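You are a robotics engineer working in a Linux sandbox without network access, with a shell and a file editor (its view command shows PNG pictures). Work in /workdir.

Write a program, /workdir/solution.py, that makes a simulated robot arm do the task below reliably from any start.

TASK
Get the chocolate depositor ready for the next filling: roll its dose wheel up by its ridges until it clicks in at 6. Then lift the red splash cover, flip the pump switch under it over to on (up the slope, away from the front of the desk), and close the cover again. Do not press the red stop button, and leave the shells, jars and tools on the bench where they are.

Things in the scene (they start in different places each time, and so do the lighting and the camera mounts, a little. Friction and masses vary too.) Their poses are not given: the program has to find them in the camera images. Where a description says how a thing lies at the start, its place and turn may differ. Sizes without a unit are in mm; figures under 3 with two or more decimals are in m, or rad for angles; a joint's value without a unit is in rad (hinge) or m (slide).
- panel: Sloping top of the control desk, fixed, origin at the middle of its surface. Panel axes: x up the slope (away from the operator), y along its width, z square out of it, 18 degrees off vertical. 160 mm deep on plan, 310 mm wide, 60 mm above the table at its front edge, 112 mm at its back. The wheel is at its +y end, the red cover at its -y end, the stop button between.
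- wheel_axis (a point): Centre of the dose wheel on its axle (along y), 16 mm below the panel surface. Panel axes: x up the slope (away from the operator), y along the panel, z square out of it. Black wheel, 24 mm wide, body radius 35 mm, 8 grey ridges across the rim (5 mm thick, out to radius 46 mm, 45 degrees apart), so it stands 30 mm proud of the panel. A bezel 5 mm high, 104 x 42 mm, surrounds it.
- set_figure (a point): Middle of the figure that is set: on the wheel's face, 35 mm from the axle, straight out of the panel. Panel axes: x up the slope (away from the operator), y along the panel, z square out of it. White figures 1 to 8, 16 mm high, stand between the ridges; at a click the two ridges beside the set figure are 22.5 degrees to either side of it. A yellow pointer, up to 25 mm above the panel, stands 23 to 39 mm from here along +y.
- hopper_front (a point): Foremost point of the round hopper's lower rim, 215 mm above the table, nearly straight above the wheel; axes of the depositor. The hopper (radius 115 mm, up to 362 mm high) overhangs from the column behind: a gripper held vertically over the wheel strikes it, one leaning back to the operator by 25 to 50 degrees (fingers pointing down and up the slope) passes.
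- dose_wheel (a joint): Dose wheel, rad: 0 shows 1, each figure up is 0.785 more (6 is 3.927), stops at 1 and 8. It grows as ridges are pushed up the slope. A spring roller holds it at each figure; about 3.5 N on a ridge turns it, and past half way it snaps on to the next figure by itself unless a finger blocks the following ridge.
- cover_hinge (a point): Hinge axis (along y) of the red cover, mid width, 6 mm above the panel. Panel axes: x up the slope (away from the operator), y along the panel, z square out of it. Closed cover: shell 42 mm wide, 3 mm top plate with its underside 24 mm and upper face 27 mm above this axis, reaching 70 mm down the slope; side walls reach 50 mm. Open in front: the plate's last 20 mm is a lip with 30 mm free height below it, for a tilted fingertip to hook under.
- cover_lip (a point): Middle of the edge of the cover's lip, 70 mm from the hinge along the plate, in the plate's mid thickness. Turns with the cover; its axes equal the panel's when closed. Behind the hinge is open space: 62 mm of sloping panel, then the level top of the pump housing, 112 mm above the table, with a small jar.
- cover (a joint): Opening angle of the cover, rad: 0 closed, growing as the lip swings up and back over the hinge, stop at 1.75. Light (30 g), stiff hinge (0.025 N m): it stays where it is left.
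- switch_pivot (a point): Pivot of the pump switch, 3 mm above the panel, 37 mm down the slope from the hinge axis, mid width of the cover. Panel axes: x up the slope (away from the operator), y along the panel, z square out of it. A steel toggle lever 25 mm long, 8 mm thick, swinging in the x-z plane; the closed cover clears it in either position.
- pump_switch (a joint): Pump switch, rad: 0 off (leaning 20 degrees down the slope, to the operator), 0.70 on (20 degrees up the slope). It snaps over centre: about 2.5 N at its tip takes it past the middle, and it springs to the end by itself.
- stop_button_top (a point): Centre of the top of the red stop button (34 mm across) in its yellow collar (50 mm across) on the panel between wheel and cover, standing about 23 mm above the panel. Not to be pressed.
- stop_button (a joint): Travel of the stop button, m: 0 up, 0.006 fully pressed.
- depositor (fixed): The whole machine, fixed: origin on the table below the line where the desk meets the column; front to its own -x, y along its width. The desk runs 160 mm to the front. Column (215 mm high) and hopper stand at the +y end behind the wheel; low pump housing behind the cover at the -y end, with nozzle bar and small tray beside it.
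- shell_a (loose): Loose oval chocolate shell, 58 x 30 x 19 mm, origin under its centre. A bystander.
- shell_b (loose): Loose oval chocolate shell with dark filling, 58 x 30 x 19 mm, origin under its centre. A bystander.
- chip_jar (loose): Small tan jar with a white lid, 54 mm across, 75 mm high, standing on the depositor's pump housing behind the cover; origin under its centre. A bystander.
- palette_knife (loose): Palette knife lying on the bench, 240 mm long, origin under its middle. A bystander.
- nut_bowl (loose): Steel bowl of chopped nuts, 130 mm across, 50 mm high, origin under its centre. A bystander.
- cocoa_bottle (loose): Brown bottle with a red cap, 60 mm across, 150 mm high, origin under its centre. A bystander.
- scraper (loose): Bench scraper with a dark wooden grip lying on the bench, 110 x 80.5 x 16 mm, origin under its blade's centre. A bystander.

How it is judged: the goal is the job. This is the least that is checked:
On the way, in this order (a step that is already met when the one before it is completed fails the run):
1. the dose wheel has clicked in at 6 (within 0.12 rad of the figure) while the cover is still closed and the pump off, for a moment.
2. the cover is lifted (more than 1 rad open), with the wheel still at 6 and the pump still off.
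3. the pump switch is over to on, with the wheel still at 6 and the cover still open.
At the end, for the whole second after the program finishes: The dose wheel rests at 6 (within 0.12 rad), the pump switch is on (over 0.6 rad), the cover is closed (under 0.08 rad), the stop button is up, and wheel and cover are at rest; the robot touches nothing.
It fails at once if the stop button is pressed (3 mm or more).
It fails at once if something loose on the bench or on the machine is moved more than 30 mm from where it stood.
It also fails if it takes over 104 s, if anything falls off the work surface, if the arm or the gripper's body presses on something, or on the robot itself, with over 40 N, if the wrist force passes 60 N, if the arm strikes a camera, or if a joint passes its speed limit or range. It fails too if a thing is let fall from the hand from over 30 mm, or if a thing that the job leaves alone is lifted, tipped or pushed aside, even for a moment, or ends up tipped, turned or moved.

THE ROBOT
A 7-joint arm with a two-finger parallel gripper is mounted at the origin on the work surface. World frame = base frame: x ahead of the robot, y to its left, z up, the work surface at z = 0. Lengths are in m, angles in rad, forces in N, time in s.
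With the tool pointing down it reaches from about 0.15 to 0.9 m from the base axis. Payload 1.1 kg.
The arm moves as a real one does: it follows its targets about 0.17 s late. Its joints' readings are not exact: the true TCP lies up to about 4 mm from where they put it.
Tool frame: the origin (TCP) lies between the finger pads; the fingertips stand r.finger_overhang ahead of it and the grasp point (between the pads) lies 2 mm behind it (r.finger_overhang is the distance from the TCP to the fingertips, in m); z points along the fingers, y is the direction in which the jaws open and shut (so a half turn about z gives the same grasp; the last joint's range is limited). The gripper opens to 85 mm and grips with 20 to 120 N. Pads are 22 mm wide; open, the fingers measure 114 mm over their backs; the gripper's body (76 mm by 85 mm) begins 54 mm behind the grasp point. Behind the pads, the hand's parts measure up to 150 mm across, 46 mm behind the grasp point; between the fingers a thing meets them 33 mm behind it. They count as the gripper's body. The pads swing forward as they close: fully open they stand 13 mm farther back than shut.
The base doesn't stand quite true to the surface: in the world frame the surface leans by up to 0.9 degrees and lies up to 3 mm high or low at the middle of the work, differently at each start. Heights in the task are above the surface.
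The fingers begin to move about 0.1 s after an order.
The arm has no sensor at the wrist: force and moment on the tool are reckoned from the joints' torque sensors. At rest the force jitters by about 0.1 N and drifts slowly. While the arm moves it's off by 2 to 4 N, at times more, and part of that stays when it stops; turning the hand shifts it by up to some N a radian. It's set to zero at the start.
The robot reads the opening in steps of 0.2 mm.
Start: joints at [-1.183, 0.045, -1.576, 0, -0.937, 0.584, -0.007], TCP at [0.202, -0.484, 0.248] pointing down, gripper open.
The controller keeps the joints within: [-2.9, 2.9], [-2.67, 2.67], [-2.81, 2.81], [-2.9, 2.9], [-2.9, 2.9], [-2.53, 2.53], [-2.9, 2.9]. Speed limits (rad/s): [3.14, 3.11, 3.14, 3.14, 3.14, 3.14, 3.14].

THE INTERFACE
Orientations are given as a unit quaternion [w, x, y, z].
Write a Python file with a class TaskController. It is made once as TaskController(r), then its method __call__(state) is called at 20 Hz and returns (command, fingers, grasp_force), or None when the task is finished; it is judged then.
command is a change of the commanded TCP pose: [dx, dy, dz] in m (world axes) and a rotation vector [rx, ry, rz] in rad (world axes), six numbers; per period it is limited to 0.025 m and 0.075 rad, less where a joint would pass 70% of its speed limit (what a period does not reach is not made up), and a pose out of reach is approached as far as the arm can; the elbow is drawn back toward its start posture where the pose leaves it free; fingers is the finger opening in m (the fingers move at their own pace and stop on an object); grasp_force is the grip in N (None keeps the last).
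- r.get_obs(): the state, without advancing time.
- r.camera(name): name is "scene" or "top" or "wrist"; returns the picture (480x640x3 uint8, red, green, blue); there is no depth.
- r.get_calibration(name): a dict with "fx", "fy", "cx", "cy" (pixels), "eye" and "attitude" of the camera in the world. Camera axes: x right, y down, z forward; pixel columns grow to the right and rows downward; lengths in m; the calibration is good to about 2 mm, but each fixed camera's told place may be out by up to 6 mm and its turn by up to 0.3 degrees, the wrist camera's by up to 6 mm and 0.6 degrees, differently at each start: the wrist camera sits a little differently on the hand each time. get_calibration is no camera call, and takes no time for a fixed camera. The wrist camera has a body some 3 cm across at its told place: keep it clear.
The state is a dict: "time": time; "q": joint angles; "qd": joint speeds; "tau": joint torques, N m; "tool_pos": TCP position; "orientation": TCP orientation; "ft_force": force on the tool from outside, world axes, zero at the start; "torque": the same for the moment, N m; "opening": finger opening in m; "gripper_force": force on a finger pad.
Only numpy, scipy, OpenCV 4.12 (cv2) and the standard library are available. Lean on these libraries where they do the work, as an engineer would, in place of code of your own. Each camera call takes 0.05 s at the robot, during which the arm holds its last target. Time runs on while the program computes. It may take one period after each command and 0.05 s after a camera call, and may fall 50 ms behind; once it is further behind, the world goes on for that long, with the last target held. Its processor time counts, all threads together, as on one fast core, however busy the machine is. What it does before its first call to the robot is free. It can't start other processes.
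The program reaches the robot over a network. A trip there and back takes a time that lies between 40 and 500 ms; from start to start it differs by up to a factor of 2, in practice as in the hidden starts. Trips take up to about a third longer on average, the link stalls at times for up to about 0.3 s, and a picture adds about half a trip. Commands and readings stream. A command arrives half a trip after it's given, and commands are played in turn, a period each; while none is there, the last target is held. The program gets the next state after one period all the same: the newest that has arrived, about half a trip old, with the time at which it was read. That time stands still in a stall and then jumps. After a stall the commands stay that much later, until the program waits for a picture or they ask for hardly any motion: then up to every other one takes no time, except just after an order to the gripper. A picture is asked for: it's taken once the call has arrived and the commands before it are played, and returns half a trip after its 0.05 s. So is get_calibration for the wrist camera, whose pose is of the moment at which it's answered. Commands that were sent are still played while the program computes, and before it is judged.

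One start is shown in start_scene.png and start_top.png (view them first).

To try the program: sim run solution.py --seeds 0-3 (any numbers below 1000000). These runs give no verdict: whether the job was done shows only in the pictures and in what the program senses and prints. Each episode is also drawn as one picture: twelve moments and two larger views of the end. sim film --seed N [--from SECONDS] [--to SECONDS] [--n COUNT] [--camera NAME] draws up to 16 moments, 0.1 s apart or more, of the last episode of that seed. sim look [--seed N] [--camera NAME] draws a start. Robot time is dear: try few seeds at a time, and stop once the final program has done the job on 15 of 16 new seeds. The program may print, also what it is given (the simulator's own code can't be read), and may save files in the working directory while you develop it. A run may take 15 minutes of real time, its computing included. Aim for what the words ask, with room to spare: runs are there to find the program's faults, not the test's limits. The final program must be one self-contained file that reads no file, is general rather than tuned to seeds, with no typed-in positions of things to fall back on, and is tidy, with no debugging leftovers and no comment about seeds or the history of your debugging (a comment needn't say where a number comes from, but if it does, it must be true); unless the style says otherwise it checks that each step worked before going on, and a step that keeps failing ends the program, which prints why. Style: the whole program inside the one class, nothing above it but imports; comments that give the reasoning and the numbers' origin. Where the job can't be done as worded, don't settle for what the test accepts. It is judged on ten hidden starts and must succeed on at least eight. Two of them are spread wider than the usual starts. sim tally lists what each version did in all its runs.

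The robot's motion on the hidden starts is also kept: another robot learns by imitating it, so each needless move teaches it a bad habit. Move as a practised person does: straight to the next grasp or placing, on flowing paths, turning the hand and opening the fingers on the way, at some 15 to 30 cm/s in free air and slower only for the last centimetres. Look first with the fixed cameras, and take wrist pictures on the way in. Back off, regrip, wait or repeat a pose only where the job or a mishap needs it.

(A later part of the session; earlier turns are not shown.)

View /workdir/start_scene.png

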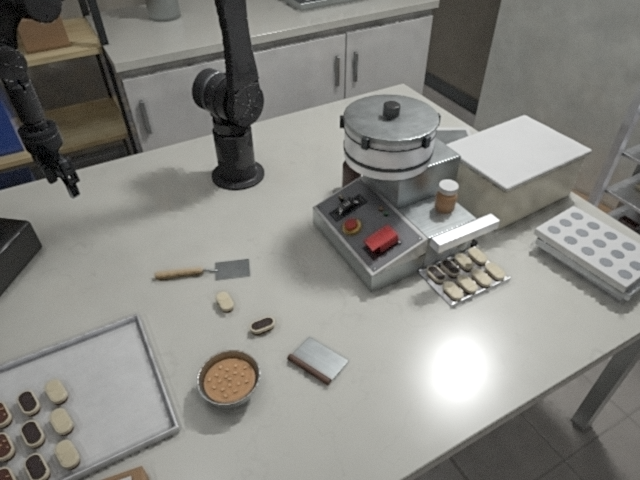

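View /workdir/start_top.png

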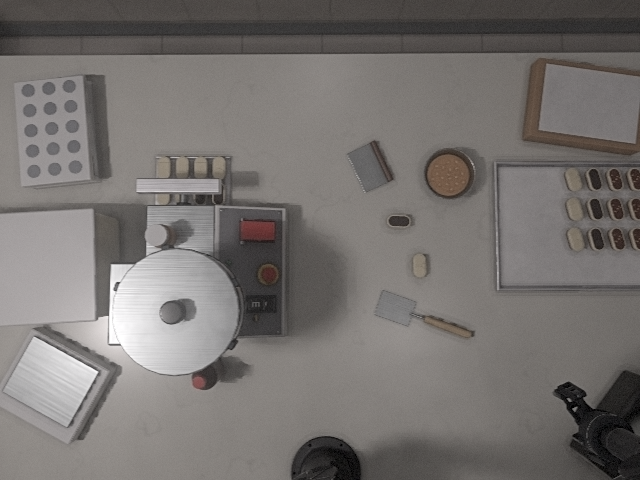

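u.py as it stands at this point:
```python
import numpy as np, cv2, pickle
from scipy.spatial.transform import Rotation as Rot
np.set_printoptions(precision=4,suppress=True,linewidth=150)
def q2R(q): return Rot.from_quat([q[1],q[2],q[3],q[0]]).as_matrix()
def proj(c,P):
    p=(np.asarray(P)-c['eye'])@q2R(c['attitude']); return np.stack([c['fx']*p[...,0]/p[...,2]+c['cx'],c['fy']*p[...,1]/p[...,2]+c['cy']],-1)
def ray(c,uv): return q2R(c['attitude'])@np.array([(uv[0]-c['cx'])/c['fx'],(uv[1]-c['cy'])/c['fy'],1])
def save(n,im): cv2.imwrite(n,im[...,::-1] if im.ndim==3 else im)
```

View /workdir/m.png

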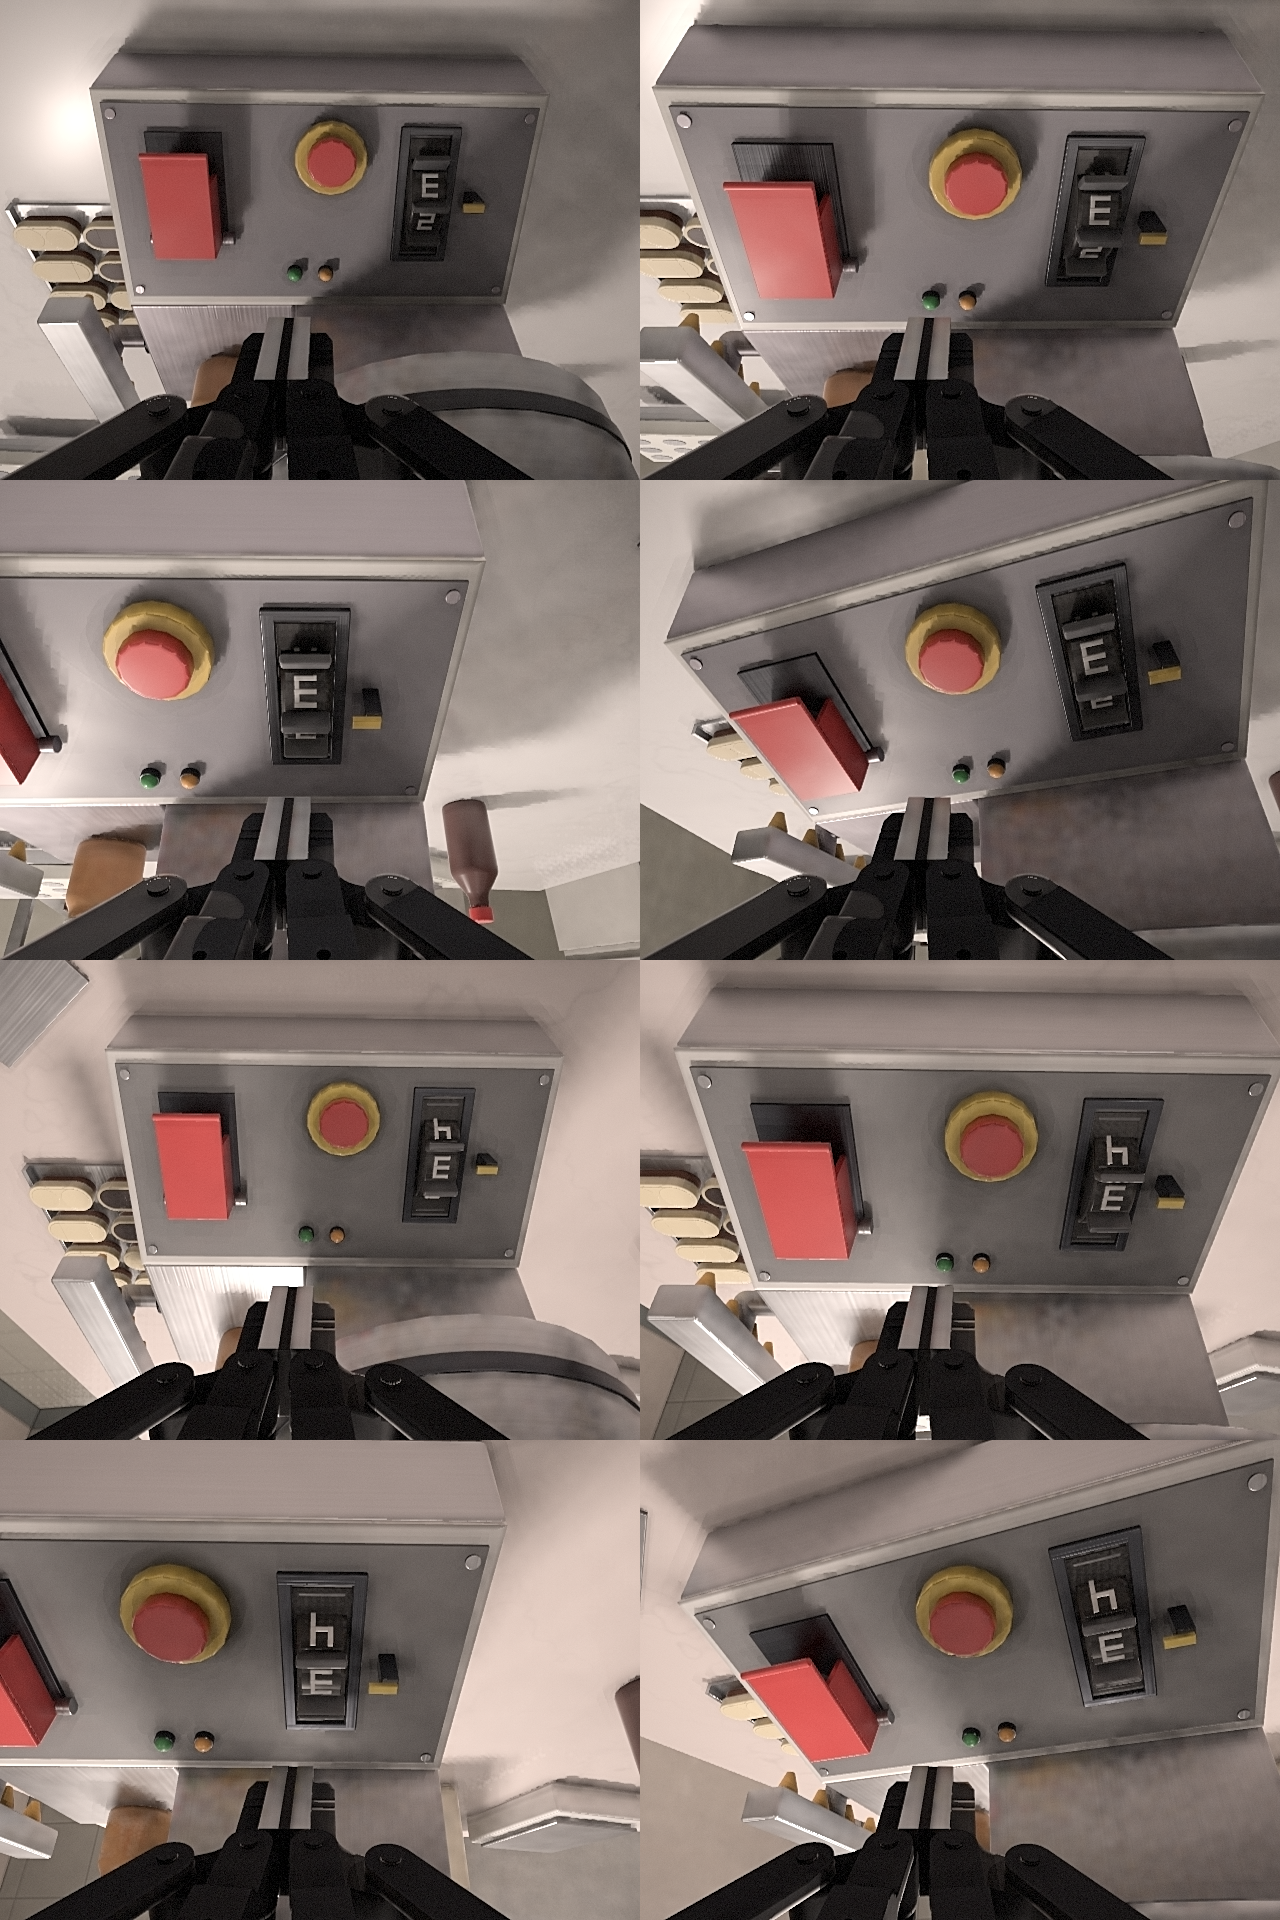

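```bash
cd /workdir; cat > a.py <<'E'
from u import *
D=pickle.load(open('d/p6840.pkl','rb'))
im,c,st=D['views'][0]
K=np.array([[c['fx'],0,c['cx']],[0,c['fy'],c['cy']],[0,0,1]])
P=np.array([[-84.1,-155,0],[-84.1,155,0],[84.1,155,0],[84.1,-155,0]])
uv=np.array([[74.5,77],[539,91],[493,304.5],[116,298.]])
ok,rv,t=cv2.solvePnP(P,uv,K,None,flags=cv2.SOLVEPNP_IPPE)
print(cv2.projectPoints(P,rv,t,K,None)[0][:,0]-uv)
R=cv2.Rodrigues(rv)[0]; Rw=q2R(c['attitude'])@R; print(Rw,c['eye']+q2R(c['attitude'])@t[:,0]/1e3, Rot.from_matrix(Rw).as_euler('ZYX',degrees=True))
def bp(u,v,z):
    d=R.T@np.linalg.solve(K,[u,v,1]);e=-R.T@t[:,0];return e+d*(z-e[2])/d[2]
out=[]
for z in (1,33):
    X,Y=np.meshgrid(np.arange(100,-100,-.25),np.arange(170,-170,-.25),indexing='ij')
    m=cv2.projectPoints(np.stack([X,Y,X*0+z],-1).reshape(-1,3),rv,t,K,None)[0].reshape(*X.shape,2).astype(np.float32)
    o=cv2.remap(im,m,None,cv2.INTER_CUBIC); o[::80,::4]=(0,255,255); o[::4,40::80]=(0,255,255); out.append(o)
save('m.png',np.vstack(out))
E
python3 a.py
```

View /workdir/m.png

```text
[[ 2.4472  0.3455]
 [-2.1941 -0.5498]
 [ 2.1727  0.3796]
 [-2.3819 -0.2074]]
[[ 0.3231 -0.9386 -0.1212]
 [ 0.8803  0.3451 -0.3255]
 [ 0.3473 -0.0015  0.9378]] [0.6119 0.0857 0.0819] [ 69.8442 -20.3226  -0.0923]
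```

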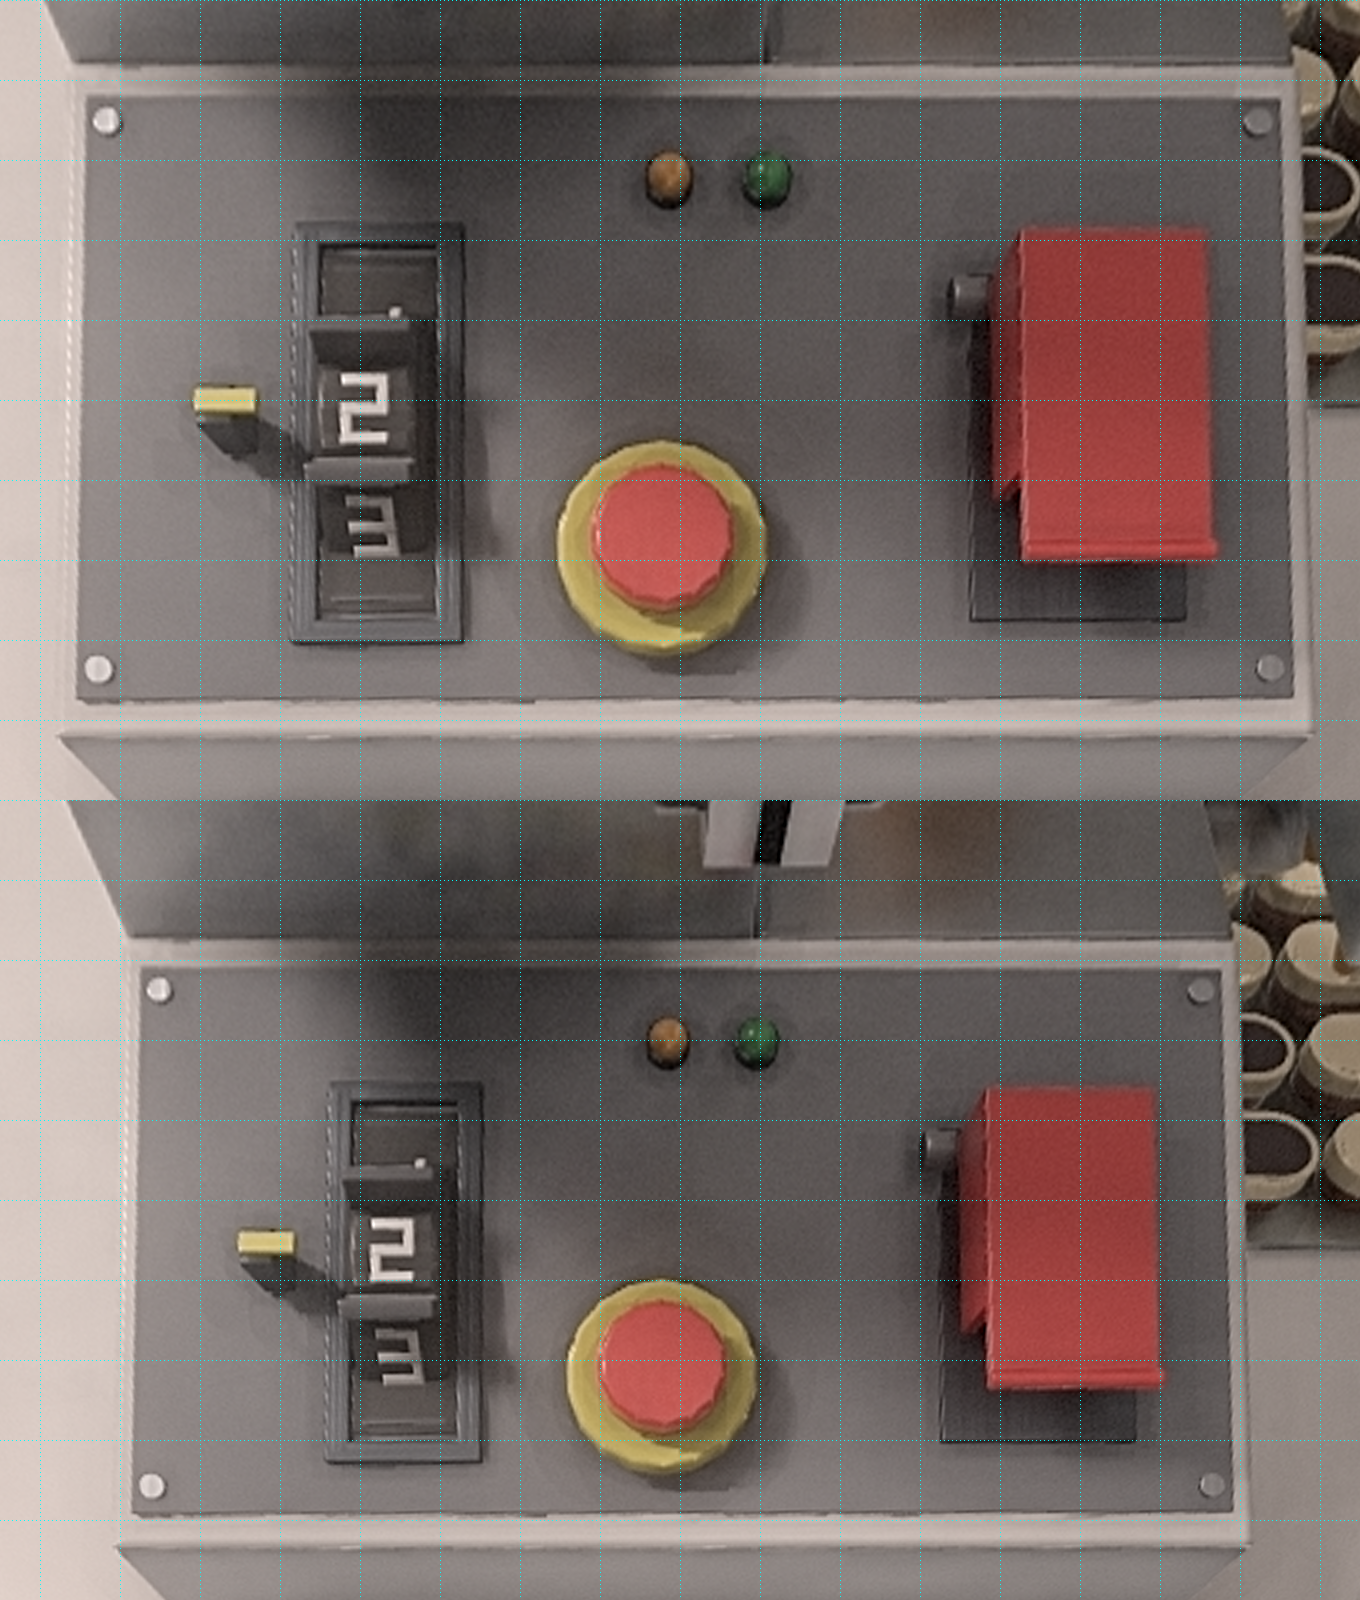

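```bash
cd /workdir; cat > ba.py <<'E'
from u import *
import sys,glob
from scipy.optimize import least_squares
from scipy.ndimage import map_coordinates
M0=dict(k1=0.,pf=-75,pb=76,py=150,pyn=-150,pz=1,ofx=-84.1,wx=-8,wy=75,bz=5,bzf=5,cy=-95,cb=38,cl=-39,clz=32,bx=-35,by=5,br=25,bzc=8,tr=17,tz=22,gx=56,gy=-20,gz=6,gr=5,oy=5,qx=-55,qz=3,
  tipo=4.,tipc=17.,fy=42.7,fo=50.,fx=11.,cw=7.4,sw=1.3,plen=37.5,cty=21.,ptx=-5,ptz=25)
FIX={'ofx','bz','fx','cty','tipc'}
def line(a,b,n,ch,pol,name):
    a,b=np.array(a,float),np.array(b,float);t=np.linspace(.08,.92,n)[:,None]
    return (a+t*(b-a),np.tile((b-a)/np.linalg.norm(b-a),(n,1)),ch,pol,name)
def circ(c,r,a0,a1,n,ch,pol,name):
    a=np.radians(np.linspace(a0,a1,n));return (np.array(c)+r*np.c_[np.cos(a),np.sin(a),0*a],np.c_[-np.sin(a),np.cos(a),0*a],ch,pol,name)
# loops run anticlockwise seen from outside; pol=+1: the channel is higher inside
def panel(m):
    g=type('o',(),m);E=[]
    E+=[line((g.pf,g.py,g.pz),(g.pf,g.pyn,g.pz),30,0,-1,'pf'),line((g.pf,g.pyn,g.pz),(g.pb,g.pyn,g.pz),14,0,-1,'p-'),line((g.pb,g.pyn,g.pz),(g.pb,g.py,g.pz),30,0,-1,'pb'),line((g.pb,g.py,g.pz),(g.pf,g.py,g.pz),14,0,-1,'p+')]
    E+=[line((g.ofx,155,0),(g.ofx,-155,0),30,0,1,'of')]
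    E+=[line((g.wx-52,g.wy+21,g.pz),(g.wx-52,g.wy-21,g.pz),8,0,-1,'bf'),line((g.wx+52,g.wy-21,g.bz),(g.wx+52,g.wy+21,g.bz),8,0,-1,'bb'),line((g.wx-52,g.wy-21,g.bz),(g.wx+52,g.wy-21,g.bz),10,0,-1,'b-'),line((g.wx+52,g.wy+21,g.bz),(g.wx-52,g.wy+21,g.bz),10,0,-1,'b+')]
    E+=[line((g.cb,g.cy-21,33),(g.cb,g.cy+21,33),10,1,1,'cb'),line((g.cl+6,g.cy-21,33),(g.cb,g.cy-21,33),12,1,1,'c-'),line((g.cl,g.cy+21,g.clz),(g.cl,g.cy-21,g.clz),10,1,1,'cl'),line((g.cb,g.cy+21,33),(g.cl+6,g.cy+21,33),12,1,1,'c+')]
    E+=[circ((g.bx,g.by,g.bzc),g.br,100,260,14,2,1,'colf'),circ((g.bx,g.by,g.tz),g.tr,-80,80,14,1,1,'top')]
    E+=[circ((g.gx,g.gy,g.gz),g.gr,0,330,12,3,1,'green'),circ((g.gx,g.oy,g.gz),g.gr,0,330,12,1,1,'orange')]
    return E
def fingers(m,opened):
    g=type('o',(),m)
    if opened:
        t=g.tipo;E=[]
        for s in (1,-1):
            L=[line((g.fx,s*g.fo,t),(g.fx,s*g.fy,t),5,0,s,'ot'),line((g.fx,s*g.fy,t),(-g.fx,s*g.fy,t),10,0,s,'oe'),line((-g.fx,s*g.fy,t),(-g.fx,s*g.fy,t-30),14,0,s,'ol')]
            E+=L
        return E
    t=g.tipc;b=t-g.plen
    return [line((g.fx,g.cw,t),(g.fx,-g.cw,t),8,0,0,'ct'),line((g.fx,g.cw,t-12),(g.fx,g.cw,b),8,0,1,'cs+'),line((g.fx,-g.cw,b),(g.fx,-g.cw,t-12),8,0,1,'cs-'),line((g.fx,g.cw,b),(g.fx,-g.cw,b),8,0,1,'cbase'),
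      line((g.fx,g.sw,t),(g.fx,g.sw,b),10,0,-1,'st+'),line((g.fx,-g.sw,b),(g.fx,-g.sw,t),10,0,-1,'st-')]
def chans(im):
    f=cv2.GaussianBlur(im.astype(np.float32),(0,0),0.7);r,g,b=f.transpose(2,0,1)
    return [f.mean(2),r-g,g-b,g-r]
def pr(c,P,k1):
    x=P[:,:2]/P[:,2:];x=x*(1+k1*(x*x).sum(1,keepdims=True));return x*c['fx']+[c['cx'],c['cy']]
CT=np.array([82.3,12.4,-124.4]);CR=Rot.from_matrix([[0,-.9486,-.3166],[1,0,0],[0,-.3166,.9486]])
def tocam(P,mount): return (Rot.from_rotvec(mount[3:]/200)*CR).inv().apply(P-CT-mount[:3])
def measure(ch,E,f,w):
    out=[]
    for P,T,c,pol,name in E:
        u=f(P);d=f(P+.1*T)-u;d/=np.linalg.norm(d,axis=1,keepdims=True);n=np.c_[d[:,1],-d[:,0]]
        s=np.arange(-w-1,w+1.01,.25);S=u[:,None]+s[None,:,None]*n[:,None]
        v=sum(map_coordinates(ch[c],[S[...,1]+k*d[:,1:],S[...,0]+k*d[:,:1]],order=1,mode='nearest') for k in (-1,0,1))/3
        gr=v[:,4:]-v[:,:-4];gr=gr*pol if pol else abs(gr);i=gr[:,1:-1].argmax(1)+1;j=np.arange(len(i))
        a,b,cc=gr[j,i-1],gr[j,i],gr[j,i+1];off=s[i+2]+.25*np.clip(.5*(a-cc)/np.minimum(a-2*b+cc,-1e-6),-1,1)
        ok=(b>3)&(u>4).all(1)&(u<[635,475]).all(1)&(abs(off)<w)
        if name[0]!='o' or name in('of','orange'):
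            if name not in ('ct','cs+','cs-','cbase','st+','st-'): ok&=~((u[:,1]>312)&(abs(u[:,0]-280)<70+2*(u[:,1]-312)))
        out.append((u+off[:,None]*n,n,ok))
    return out
if __name__=='__main__':
  DS=[pickle.load(open(f,'rb')) for f in sorted(glob.glob('d/p*.pkl'))]
  keys=[k for k in M0 if k not in FIX]
  V=[]
  x=[M0[k] for k in keys]
  for si,D in enumerate(DS):
    cov,but,yaw=D['coarse'];R=Rot.from_euler('ZY',[yaw,-np.radians(18)])
    D['R']=R;D['p']=but*1e3-R.apply([-35,5,0]);D['p'][2]=86
    x+=[0]*12
    V.append((si,chans(D['wrist'][0]),D['wrist'][1],D['st'],'open',D['wrist'][0]))
    for im,c,st in D['views']: V.append((si,chans(im),c,st,'view',im))
  nk=len(keys);n0=len(x);x+=[0]*(6*len(V));x=np.array(x,float)
  def funcs(x,vi):
    si,ch,c,st,kind,_=V[vi];m=dict(M0);m.update(zip(keys,x));D=DS[si];mo=x[nk+12*si:][:6];po=x[nk+12*si+6:][:6];dv=x[n0+6*vi:][:6]
    ff=lambda P:pr(c,tocam(P,mo),m['k1'])
    Rt=Rot.from_matrix(q2R(st['orientation']))*Rot.from_rotvec(dv[3:]/200);Rp=D['R']*Rot.from_rotvec(po[3:]/200)
    fp=lambda P:ff(Rt.inv().apply(Rp.apply(P)+D['p']+po[:3]-st['tool_pos']*1e3-dv[:3]))
    return [(fingers(m,kind=='open'),ff)]+([(panel(m),fp)] if kind=='view' else [])
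  from scipy.sparse import lil_matrix
  for it,(w,free) in enumerate([(22,0),(14,0),(8,0),(6,1),(4,1),(3,1),(2.5,1),(2,1)]):
    meas=[[measure(V[vi][1],E,f,w if len(E)>6 or V[vi][4]=='open' else min(w,9)) for E,f in funcs(x,vi)] for vi in range(len(V))]
    def vres(x,vi): return np.concatenate([((f(e[0])-q)*n).sum(1)*ok*(1 if it>1 or len(E)>6 or V[vi][4]=='open' else 0) for (E,f),ms in zip(funcs(x,vi),meas[vi]) for e,(q,n,ok) in zip(E,ms)])
    sig=np.r_[[(.05 if k=='k1' else 4) if free else 1e-3 for k in keys],np.tile([3,3,3,1,1,1,30,30,3,2,2,30],len(DS)),np.tile([.4,.4,.4,.15,.15,.15],len(V))]
    mean=np.r_[[M0[k] for k in keys],np.zeros(len(x)-nk)]
    for _ in range(4):
        H=np.diag(1/sig**2);g=(x-mean)/sig**2
        for vi in range(len(V)):
            idx=np.r_[:nk*free,nk+12*V[vi][0]:nk+12*V[vi][0]+12,n0+6*vi:n0+6*vi+6];r=vres(x,vi);J=[]
            for i in idx: y=x.copy();y[i]+=1e-4;J.append((vres(y,vi)-r)/1e-4)
            J=np.array(J).T;W=1/(1+(r/(w/4))**2)/1.0
            H[np.ix_(idx,idx)]+=J.T@(J*W[:,None]);g[idx]+=J.T@(W*r)
        x=x-np.linalg.solve(H,g)
    r=np.concatenate([vres(x,vi) for vi in range(len(V))]);print(w,np.median(abs(r[r!=0])),(r!=0).mean())
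  sd=np.sqrt(np.diag(np.linalg.inv(H)))
  print({k:(round(float(v),3),round(float(s),2)) for k,v,s in zip(keys,x,sd)});print(x[nk:n0].reshape(-1,12));print(x[n0:].reshape(-1,6).round(2))
  pickle.dump((keys,x,nk,n0),open('ba.pkl','wb'))
  ims=[]
  for vi in range(len(V)):
    o=cv2.resize(V[vi][5],None,fx=2,fy=2,interpolation=cv2.INTER_CUBIC)
    for E,f in funcs(x,vi):
        for e in E:
            for p in f(e[0]): cv2.circle(o,tuple(np.round((p*2+.5)*8).astype(int)),10,(0,255,255),-1,cv2.LINE_AA,3)
    ims.append(o)
  save('m.png',np.vstack([np.hstack([ims[0],ims[2]]),np.hstack([ims[18],ims[12]])]))
E
time python3 ba.py
```

View /workdir/m.png

```text
22 2.5381030084864755 0.5581645181092695
14 1.7691051181963013 0.5850214855739717
8 1.4015298320316845 0.6451810926949049
6 0.5636021647838179 0.612645794966237
4 0.4110744445302401 0.6385819521178637
3 0.3284238753132552 0.6095764272559853
2.5 0.29842114454241053 0.5960712093308779
2 0.26337413387072517 0.5779619398403929
{'k1': (0.0, 0.0), 'pf': (-75.193, 0.07), 'pb': (75.896, 0.22), 'py': (148.674, 1.51), 'pyn': (-148.637, 1.51), 'pz': (2.539, 0.12), 'wx': (-9.306, 0.09), 'wy': (75.269, 1.51), 'bzf': (5.0, 4.0), 'cy': (-95.408, 1.51), 'cb': (42.2, 0.42), 'cl': (-44.338, 0.47), 'clz': (34.069, 0.4), 'bx': (-39.511, 0.16), 'by': (6.046, 1.51), 'br': (24.992, 0.11), 'bzc': (10.299, 0.36), 'tr': (16.212, 0.11), 'tz': (22.849, 0.15), 'gx': (53.4, 0.23), 'gy': (-20.17, 1.51), 'gz': (7.949, 0.2), 'gr': (5.003, 0.06), 'oy': (3.945, 1.51), 'qx': (-55.0, 4.0), 'qz': (3.0, 4.0), 'tipo': (6.97, 0.29), 'fy': (43.604, 0.12), 'fo': (50.0, 4.0), 'cw': (7.219, 0.04), 'sw': (0.619, 0.05), 'plen': (35.551, 0.16), 'ptx': (-5.0, 4.0), 'ptz': (25.0, 4.0)}
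[[ 5.518  -3.486  -0.9659 -0.3057 -0.0946 -1.7873 -1.1754  4.6433 -3.6247 -0.2522 -1.2436 -0.8201]
 [ 1.1434  1.4064  3.2072 -2.3037  0.6549 -0.5527 10.7512  0.149  -4.9442  1.6308  0.9626 -4.2049]
 [ 0.6414 -3.4334  2.0363 -1.9453 -0.2368 -0.8789  2.4883 10.2601 -4.6679 -3.8574 -0.0182 -2.4912]]
[[ 0.    0.    0.    0.    0.    0.  ]
 [-0.29 -0.02  0.01 -0.05  0.01  0.03]
 [ 0.04 -0.02  0.17 -0.    0.01  0.02]
 [ 0.29 -0.18  0.32  0.05 -0.03 -0.02]
 [-0.1  -0.1   0.44  0.02 -0.02 -0.05]
 [-0.26  0.96 -0.67 -0.1   0.02 -0.02]
 [ 0.78 -0.31  0.17  0.08  0.02 -0.03]
 [-0.46 -0.33 -0.37 -0.05  0.02 -0.01]
 [ 0.    0.    0.    0.    0.    0.  ]
 [-0.73  0.15  0.37 -0.14 -0.02 -0.01]
 [-0.45  0.21  0.37 -0.08 -0.04 -0.01]
 [-0.49 -0.18  0.22 -0.04 -0.03  0.04]
 [ 1.18 -0.35 -0.3   0.1  -0.03 -0.03]
 [ 0.51  0.17 -0.43  0.07  0.03  0.01]
 [ 0.16 -0.24 -0.35  0.06  0.08 -0.07]
 [-0.18  0.24  0.21 -0.06 -0.05  0.01]
 [ 0.    0.    0.    0.    0.    0.  ]
 [-0.05 -0.19 -0.05  0.    0.03  0.  ]
 [ 0.14 -0.2   0.02  0.01  0.02  0.01]
 [ 0.48 -0.13  0.18  0.04 -0.02  0.02]
 [ 0.    0.08  0.37  0.   -0.02  0.  ]
 [-0.49  0.9  -0.33 -0.12 -0.04 -0.05]
 [ 0.19 -0.02 -0.11  0.07  0.06 -0.06]
 [-0.28 -0.43  0.   -0.07 -0.02  0.02]]

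real	0m41.811s
user	1m47.300s
sys	0m0.211s
```

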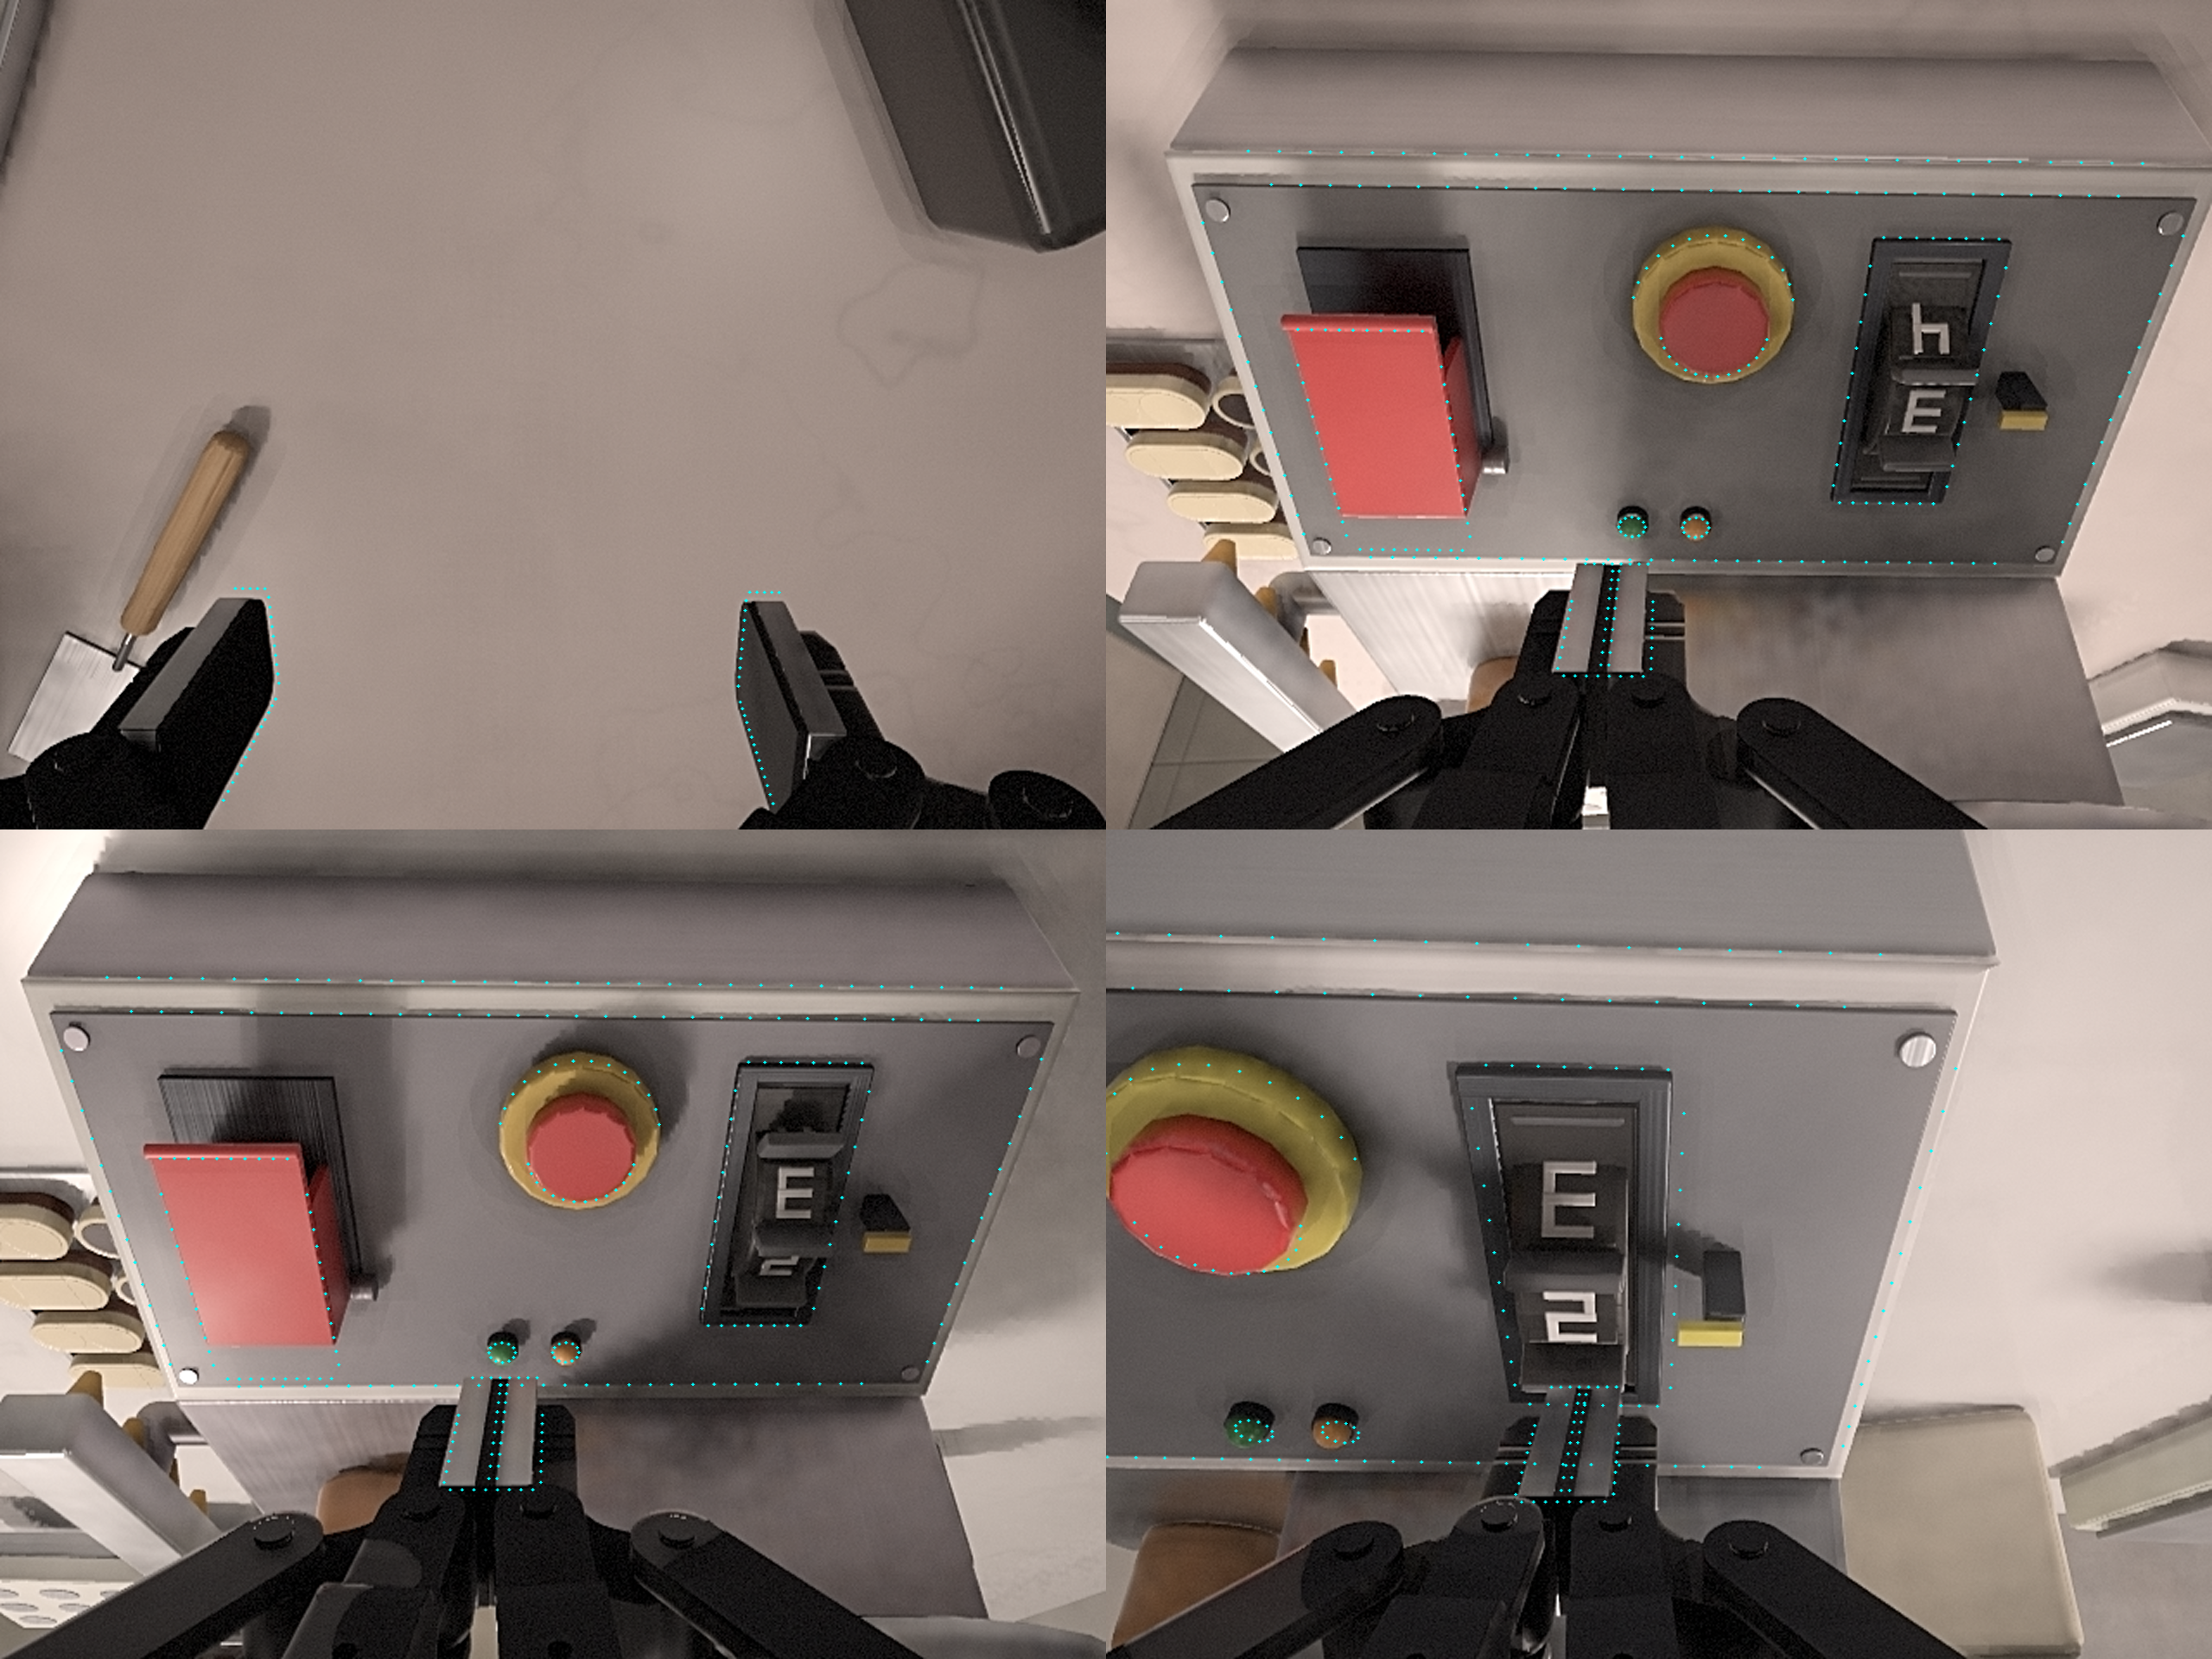

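```bash
cd /workdir; python3 - <<'E'
s=open('ba.py').read()
s=s.replace("5,0,s,'ot'","5,0,-s,'ot'").replace("10,0,s,'oe'","10,0,-s,'oe'").replace("14,0,s,'ol'","14,0,-s,'ol'")
s=s.replace("8,0,1,'cs+'","8,0,-1,'cs+'").replace("8,0,1,'cs-'","8,0,-1,'cs-'").replace("(g.fx,g.cw,b),(g.fx,-g.cw,b),8,0,1,'cbase'","(g.fx,g.cw,b),(g.fx,-g.cw,b),8,0,-1,'cbase'").replace("10,0,-1,'st","10,0,1,'st")
s=s.replace("wx=-8,","wx=-9,").replace("cb=38,cl=-39,clz=32,bx=-35","cb=28,cl=-48,clz=30,bx=-39").replace("bzc=8","bzc=1").replace("gx=56","gx=53").replace("gz=6","gz=7")
s=s.replace("FIX={","FIX={'wy',")
s=s.replace("g.bzc),g.br,100,260","g.bzc),g.br,120,240")
s=s.replace("sig=np.r_[[(.05 if k=='k1' else 4) if free else 1e-3","sig=np.r_[[(.05 if k=='k1' else 4) if free else 1e-5").replace("idx=np.r_[:nk*free,","idx=np.r_[:nk*free,")
s=s.replace("[(22,0),(14,0),(8,0),(6,1),(4,1)","[(22,0),(14,0),(8,0),(8,1),(6,1),(4,1)")
s=s.replace("x=x*(1+k1*(x*x).sum(1,keepdims=True))","x=x*(1+k1*(x*x).sum(1,keepdims=True))")
s=s.replace("print({k:(round(float(v),3)","print({k:(round(float(v),4 if k=='k1' else 2)")
s=s.replace("save('m.png',np.vstack([np.hstack([ims[0],ims[2]]),np.hstack([ims[18],ims[12]])]))","save('m.png',np.vstack([np.hstack([ims[0][480:],ims[2][480:]]),np.hstack([ims[18],ims[12]])]))")
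open('ba.py','w').write(s)
E
OMP_NUM_THREADS=1 python3 ba.py
```

View /workdir/m.png

```text
22 1.4929797827169344 0.56353591160221
14 1.2225744358952835 0.5988336402701043
8 0.995420079586098 0.7705647636586863
8 0.4099315040551885 0.7943523634131369
6 0.3537999720966549 0.7981890730509515
4 0.29368657081770433 0.7946593001841621
3 0.25795765966749395 0.7757826887661142
2.5 0.24009736060374226 0.7661141804788214
2 0.22296909608118942 0.7559852670349908
{'k1': (0.0002, 0.0), 'pf': (-75.17, 0.07), 'pb': (75.88, 0.22), 'py': (148.46, 0.12), 'pyn': (-148.8, 0.21), 'pz': (2.48, 0.12), 'wx': (-9.31, 0.09), 'bzf': (5.0, 4.0), 'cy': (-95.6, 0.15), 'cb': (26.97, 0.14), 'cl': (-47.92, 0.14), 'clz': (32.07, 0.21), 'bx': (-39.47, 0.15), 'by': (5.75, 0.09), 'br': (24.46, 0.13), 'bzc': (3.2, 0.18), 'tr': (16.2, 0.1), 'tz': (22.9, 0.14), 'gx': (53.31, 0.23), 'gy': (-20.37, 0.13), 'gz': (7.98, 0.19), 'gr': (5.05, 0.05), 'oy': (3.75, 0.13), 'qx': (-55.0, 4.0), 'qz': (3.0, 4.0), 'tipo': (6.95, 0.25), 'fy': (43.51, 0.11), 'fo': (50.0, 4.0), 'cw': (6.9, 0.03), 'sw': (1.53, 0.02), 'plen': (34.7, 0.14), 'ptx': (-5.0, 4.0), 'ptz': (25.0, 4.0)}
[[ 4.8886 -2.0296 -0.7353  0.0669  0.3413 -1.173  -2.0405  5.0826 -3.8713 -0.5    -1.0873 -1.6717]
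 [ 2.2993  2.3435  0.6108 -1.5516  1.0552 -0.0856 10.6286 -2.8007 -3.9913  0.7283  1.3699 -4.9854]
 [ 0.0886 -2.1608  2.3489 -1.6116  0.088  -0.4091  1.5652 10.431  -4.9145 -4.0898  0.1434 -3.0767]]
[[ 0.    0.    0.    0.    0.    0.  ]
 [-0.36  0.2   0.12 -0.09 -0.01  0.02]
 [ 0.05  0.01  0.17 -0.02 -0.    0.05]
 [ 0.4   0.03  0.32  0.05 -0.05 -0.02]
 [ 0.11 -0.03  0.4   0.05 -0.03 -0.06]
 [-0.39  0.75 -0.71 -0.09  0.02 -0.03]
 [ 0.66 -0.66  0.01  0.08  0.06 -0.07]
 [-0.47 -0.3  -0.23 -0.08 -0.01  0.01]
 [ 0.    0.    0.    0.    0.    0.  ]
 [-0.4  -0.04 -0.03 -0.06  0.04 -0.03]
 [ 0.17 -0.01  0.24  0.04 -0.04  0.01]
 [ 0.39 -0.11  0.31  0.04 -0.04  0.  ]
 [-0.03  0.11  0.08 -0.02 -0.05  0.01]
 [-0.54  0.92 -0.8  -0.17  0.06  0.05]
 [ 0.92 -0.53  0.44  0.12  0.05 -0.16]
 [-0.5  -0.35 -0.18 -0.08  0.01  0.03]
 [ 0.    0.    0.    0.    0.    0.  ]
 [-0.23 -0.01  0.02 -0.03 -0.01 -0.01]
 [ 0.12 -0.14 -0.01 -0.   -0.    0.04]
 [ 0.55  0.02  0.25  0.05 -0.02 -0.  ]
 [ 0.18  0.21  0.37  0.01 -0.02 -0.02]
 [-0.52  0.72 -0.36 -0.13 -0.02 -0.07]
 [ 0.23 -0.44 -0.25  0.06  0.1  -0.13]
 [-0.32 -0.35  0.07 -0.09 -0.05  0.08]]
```

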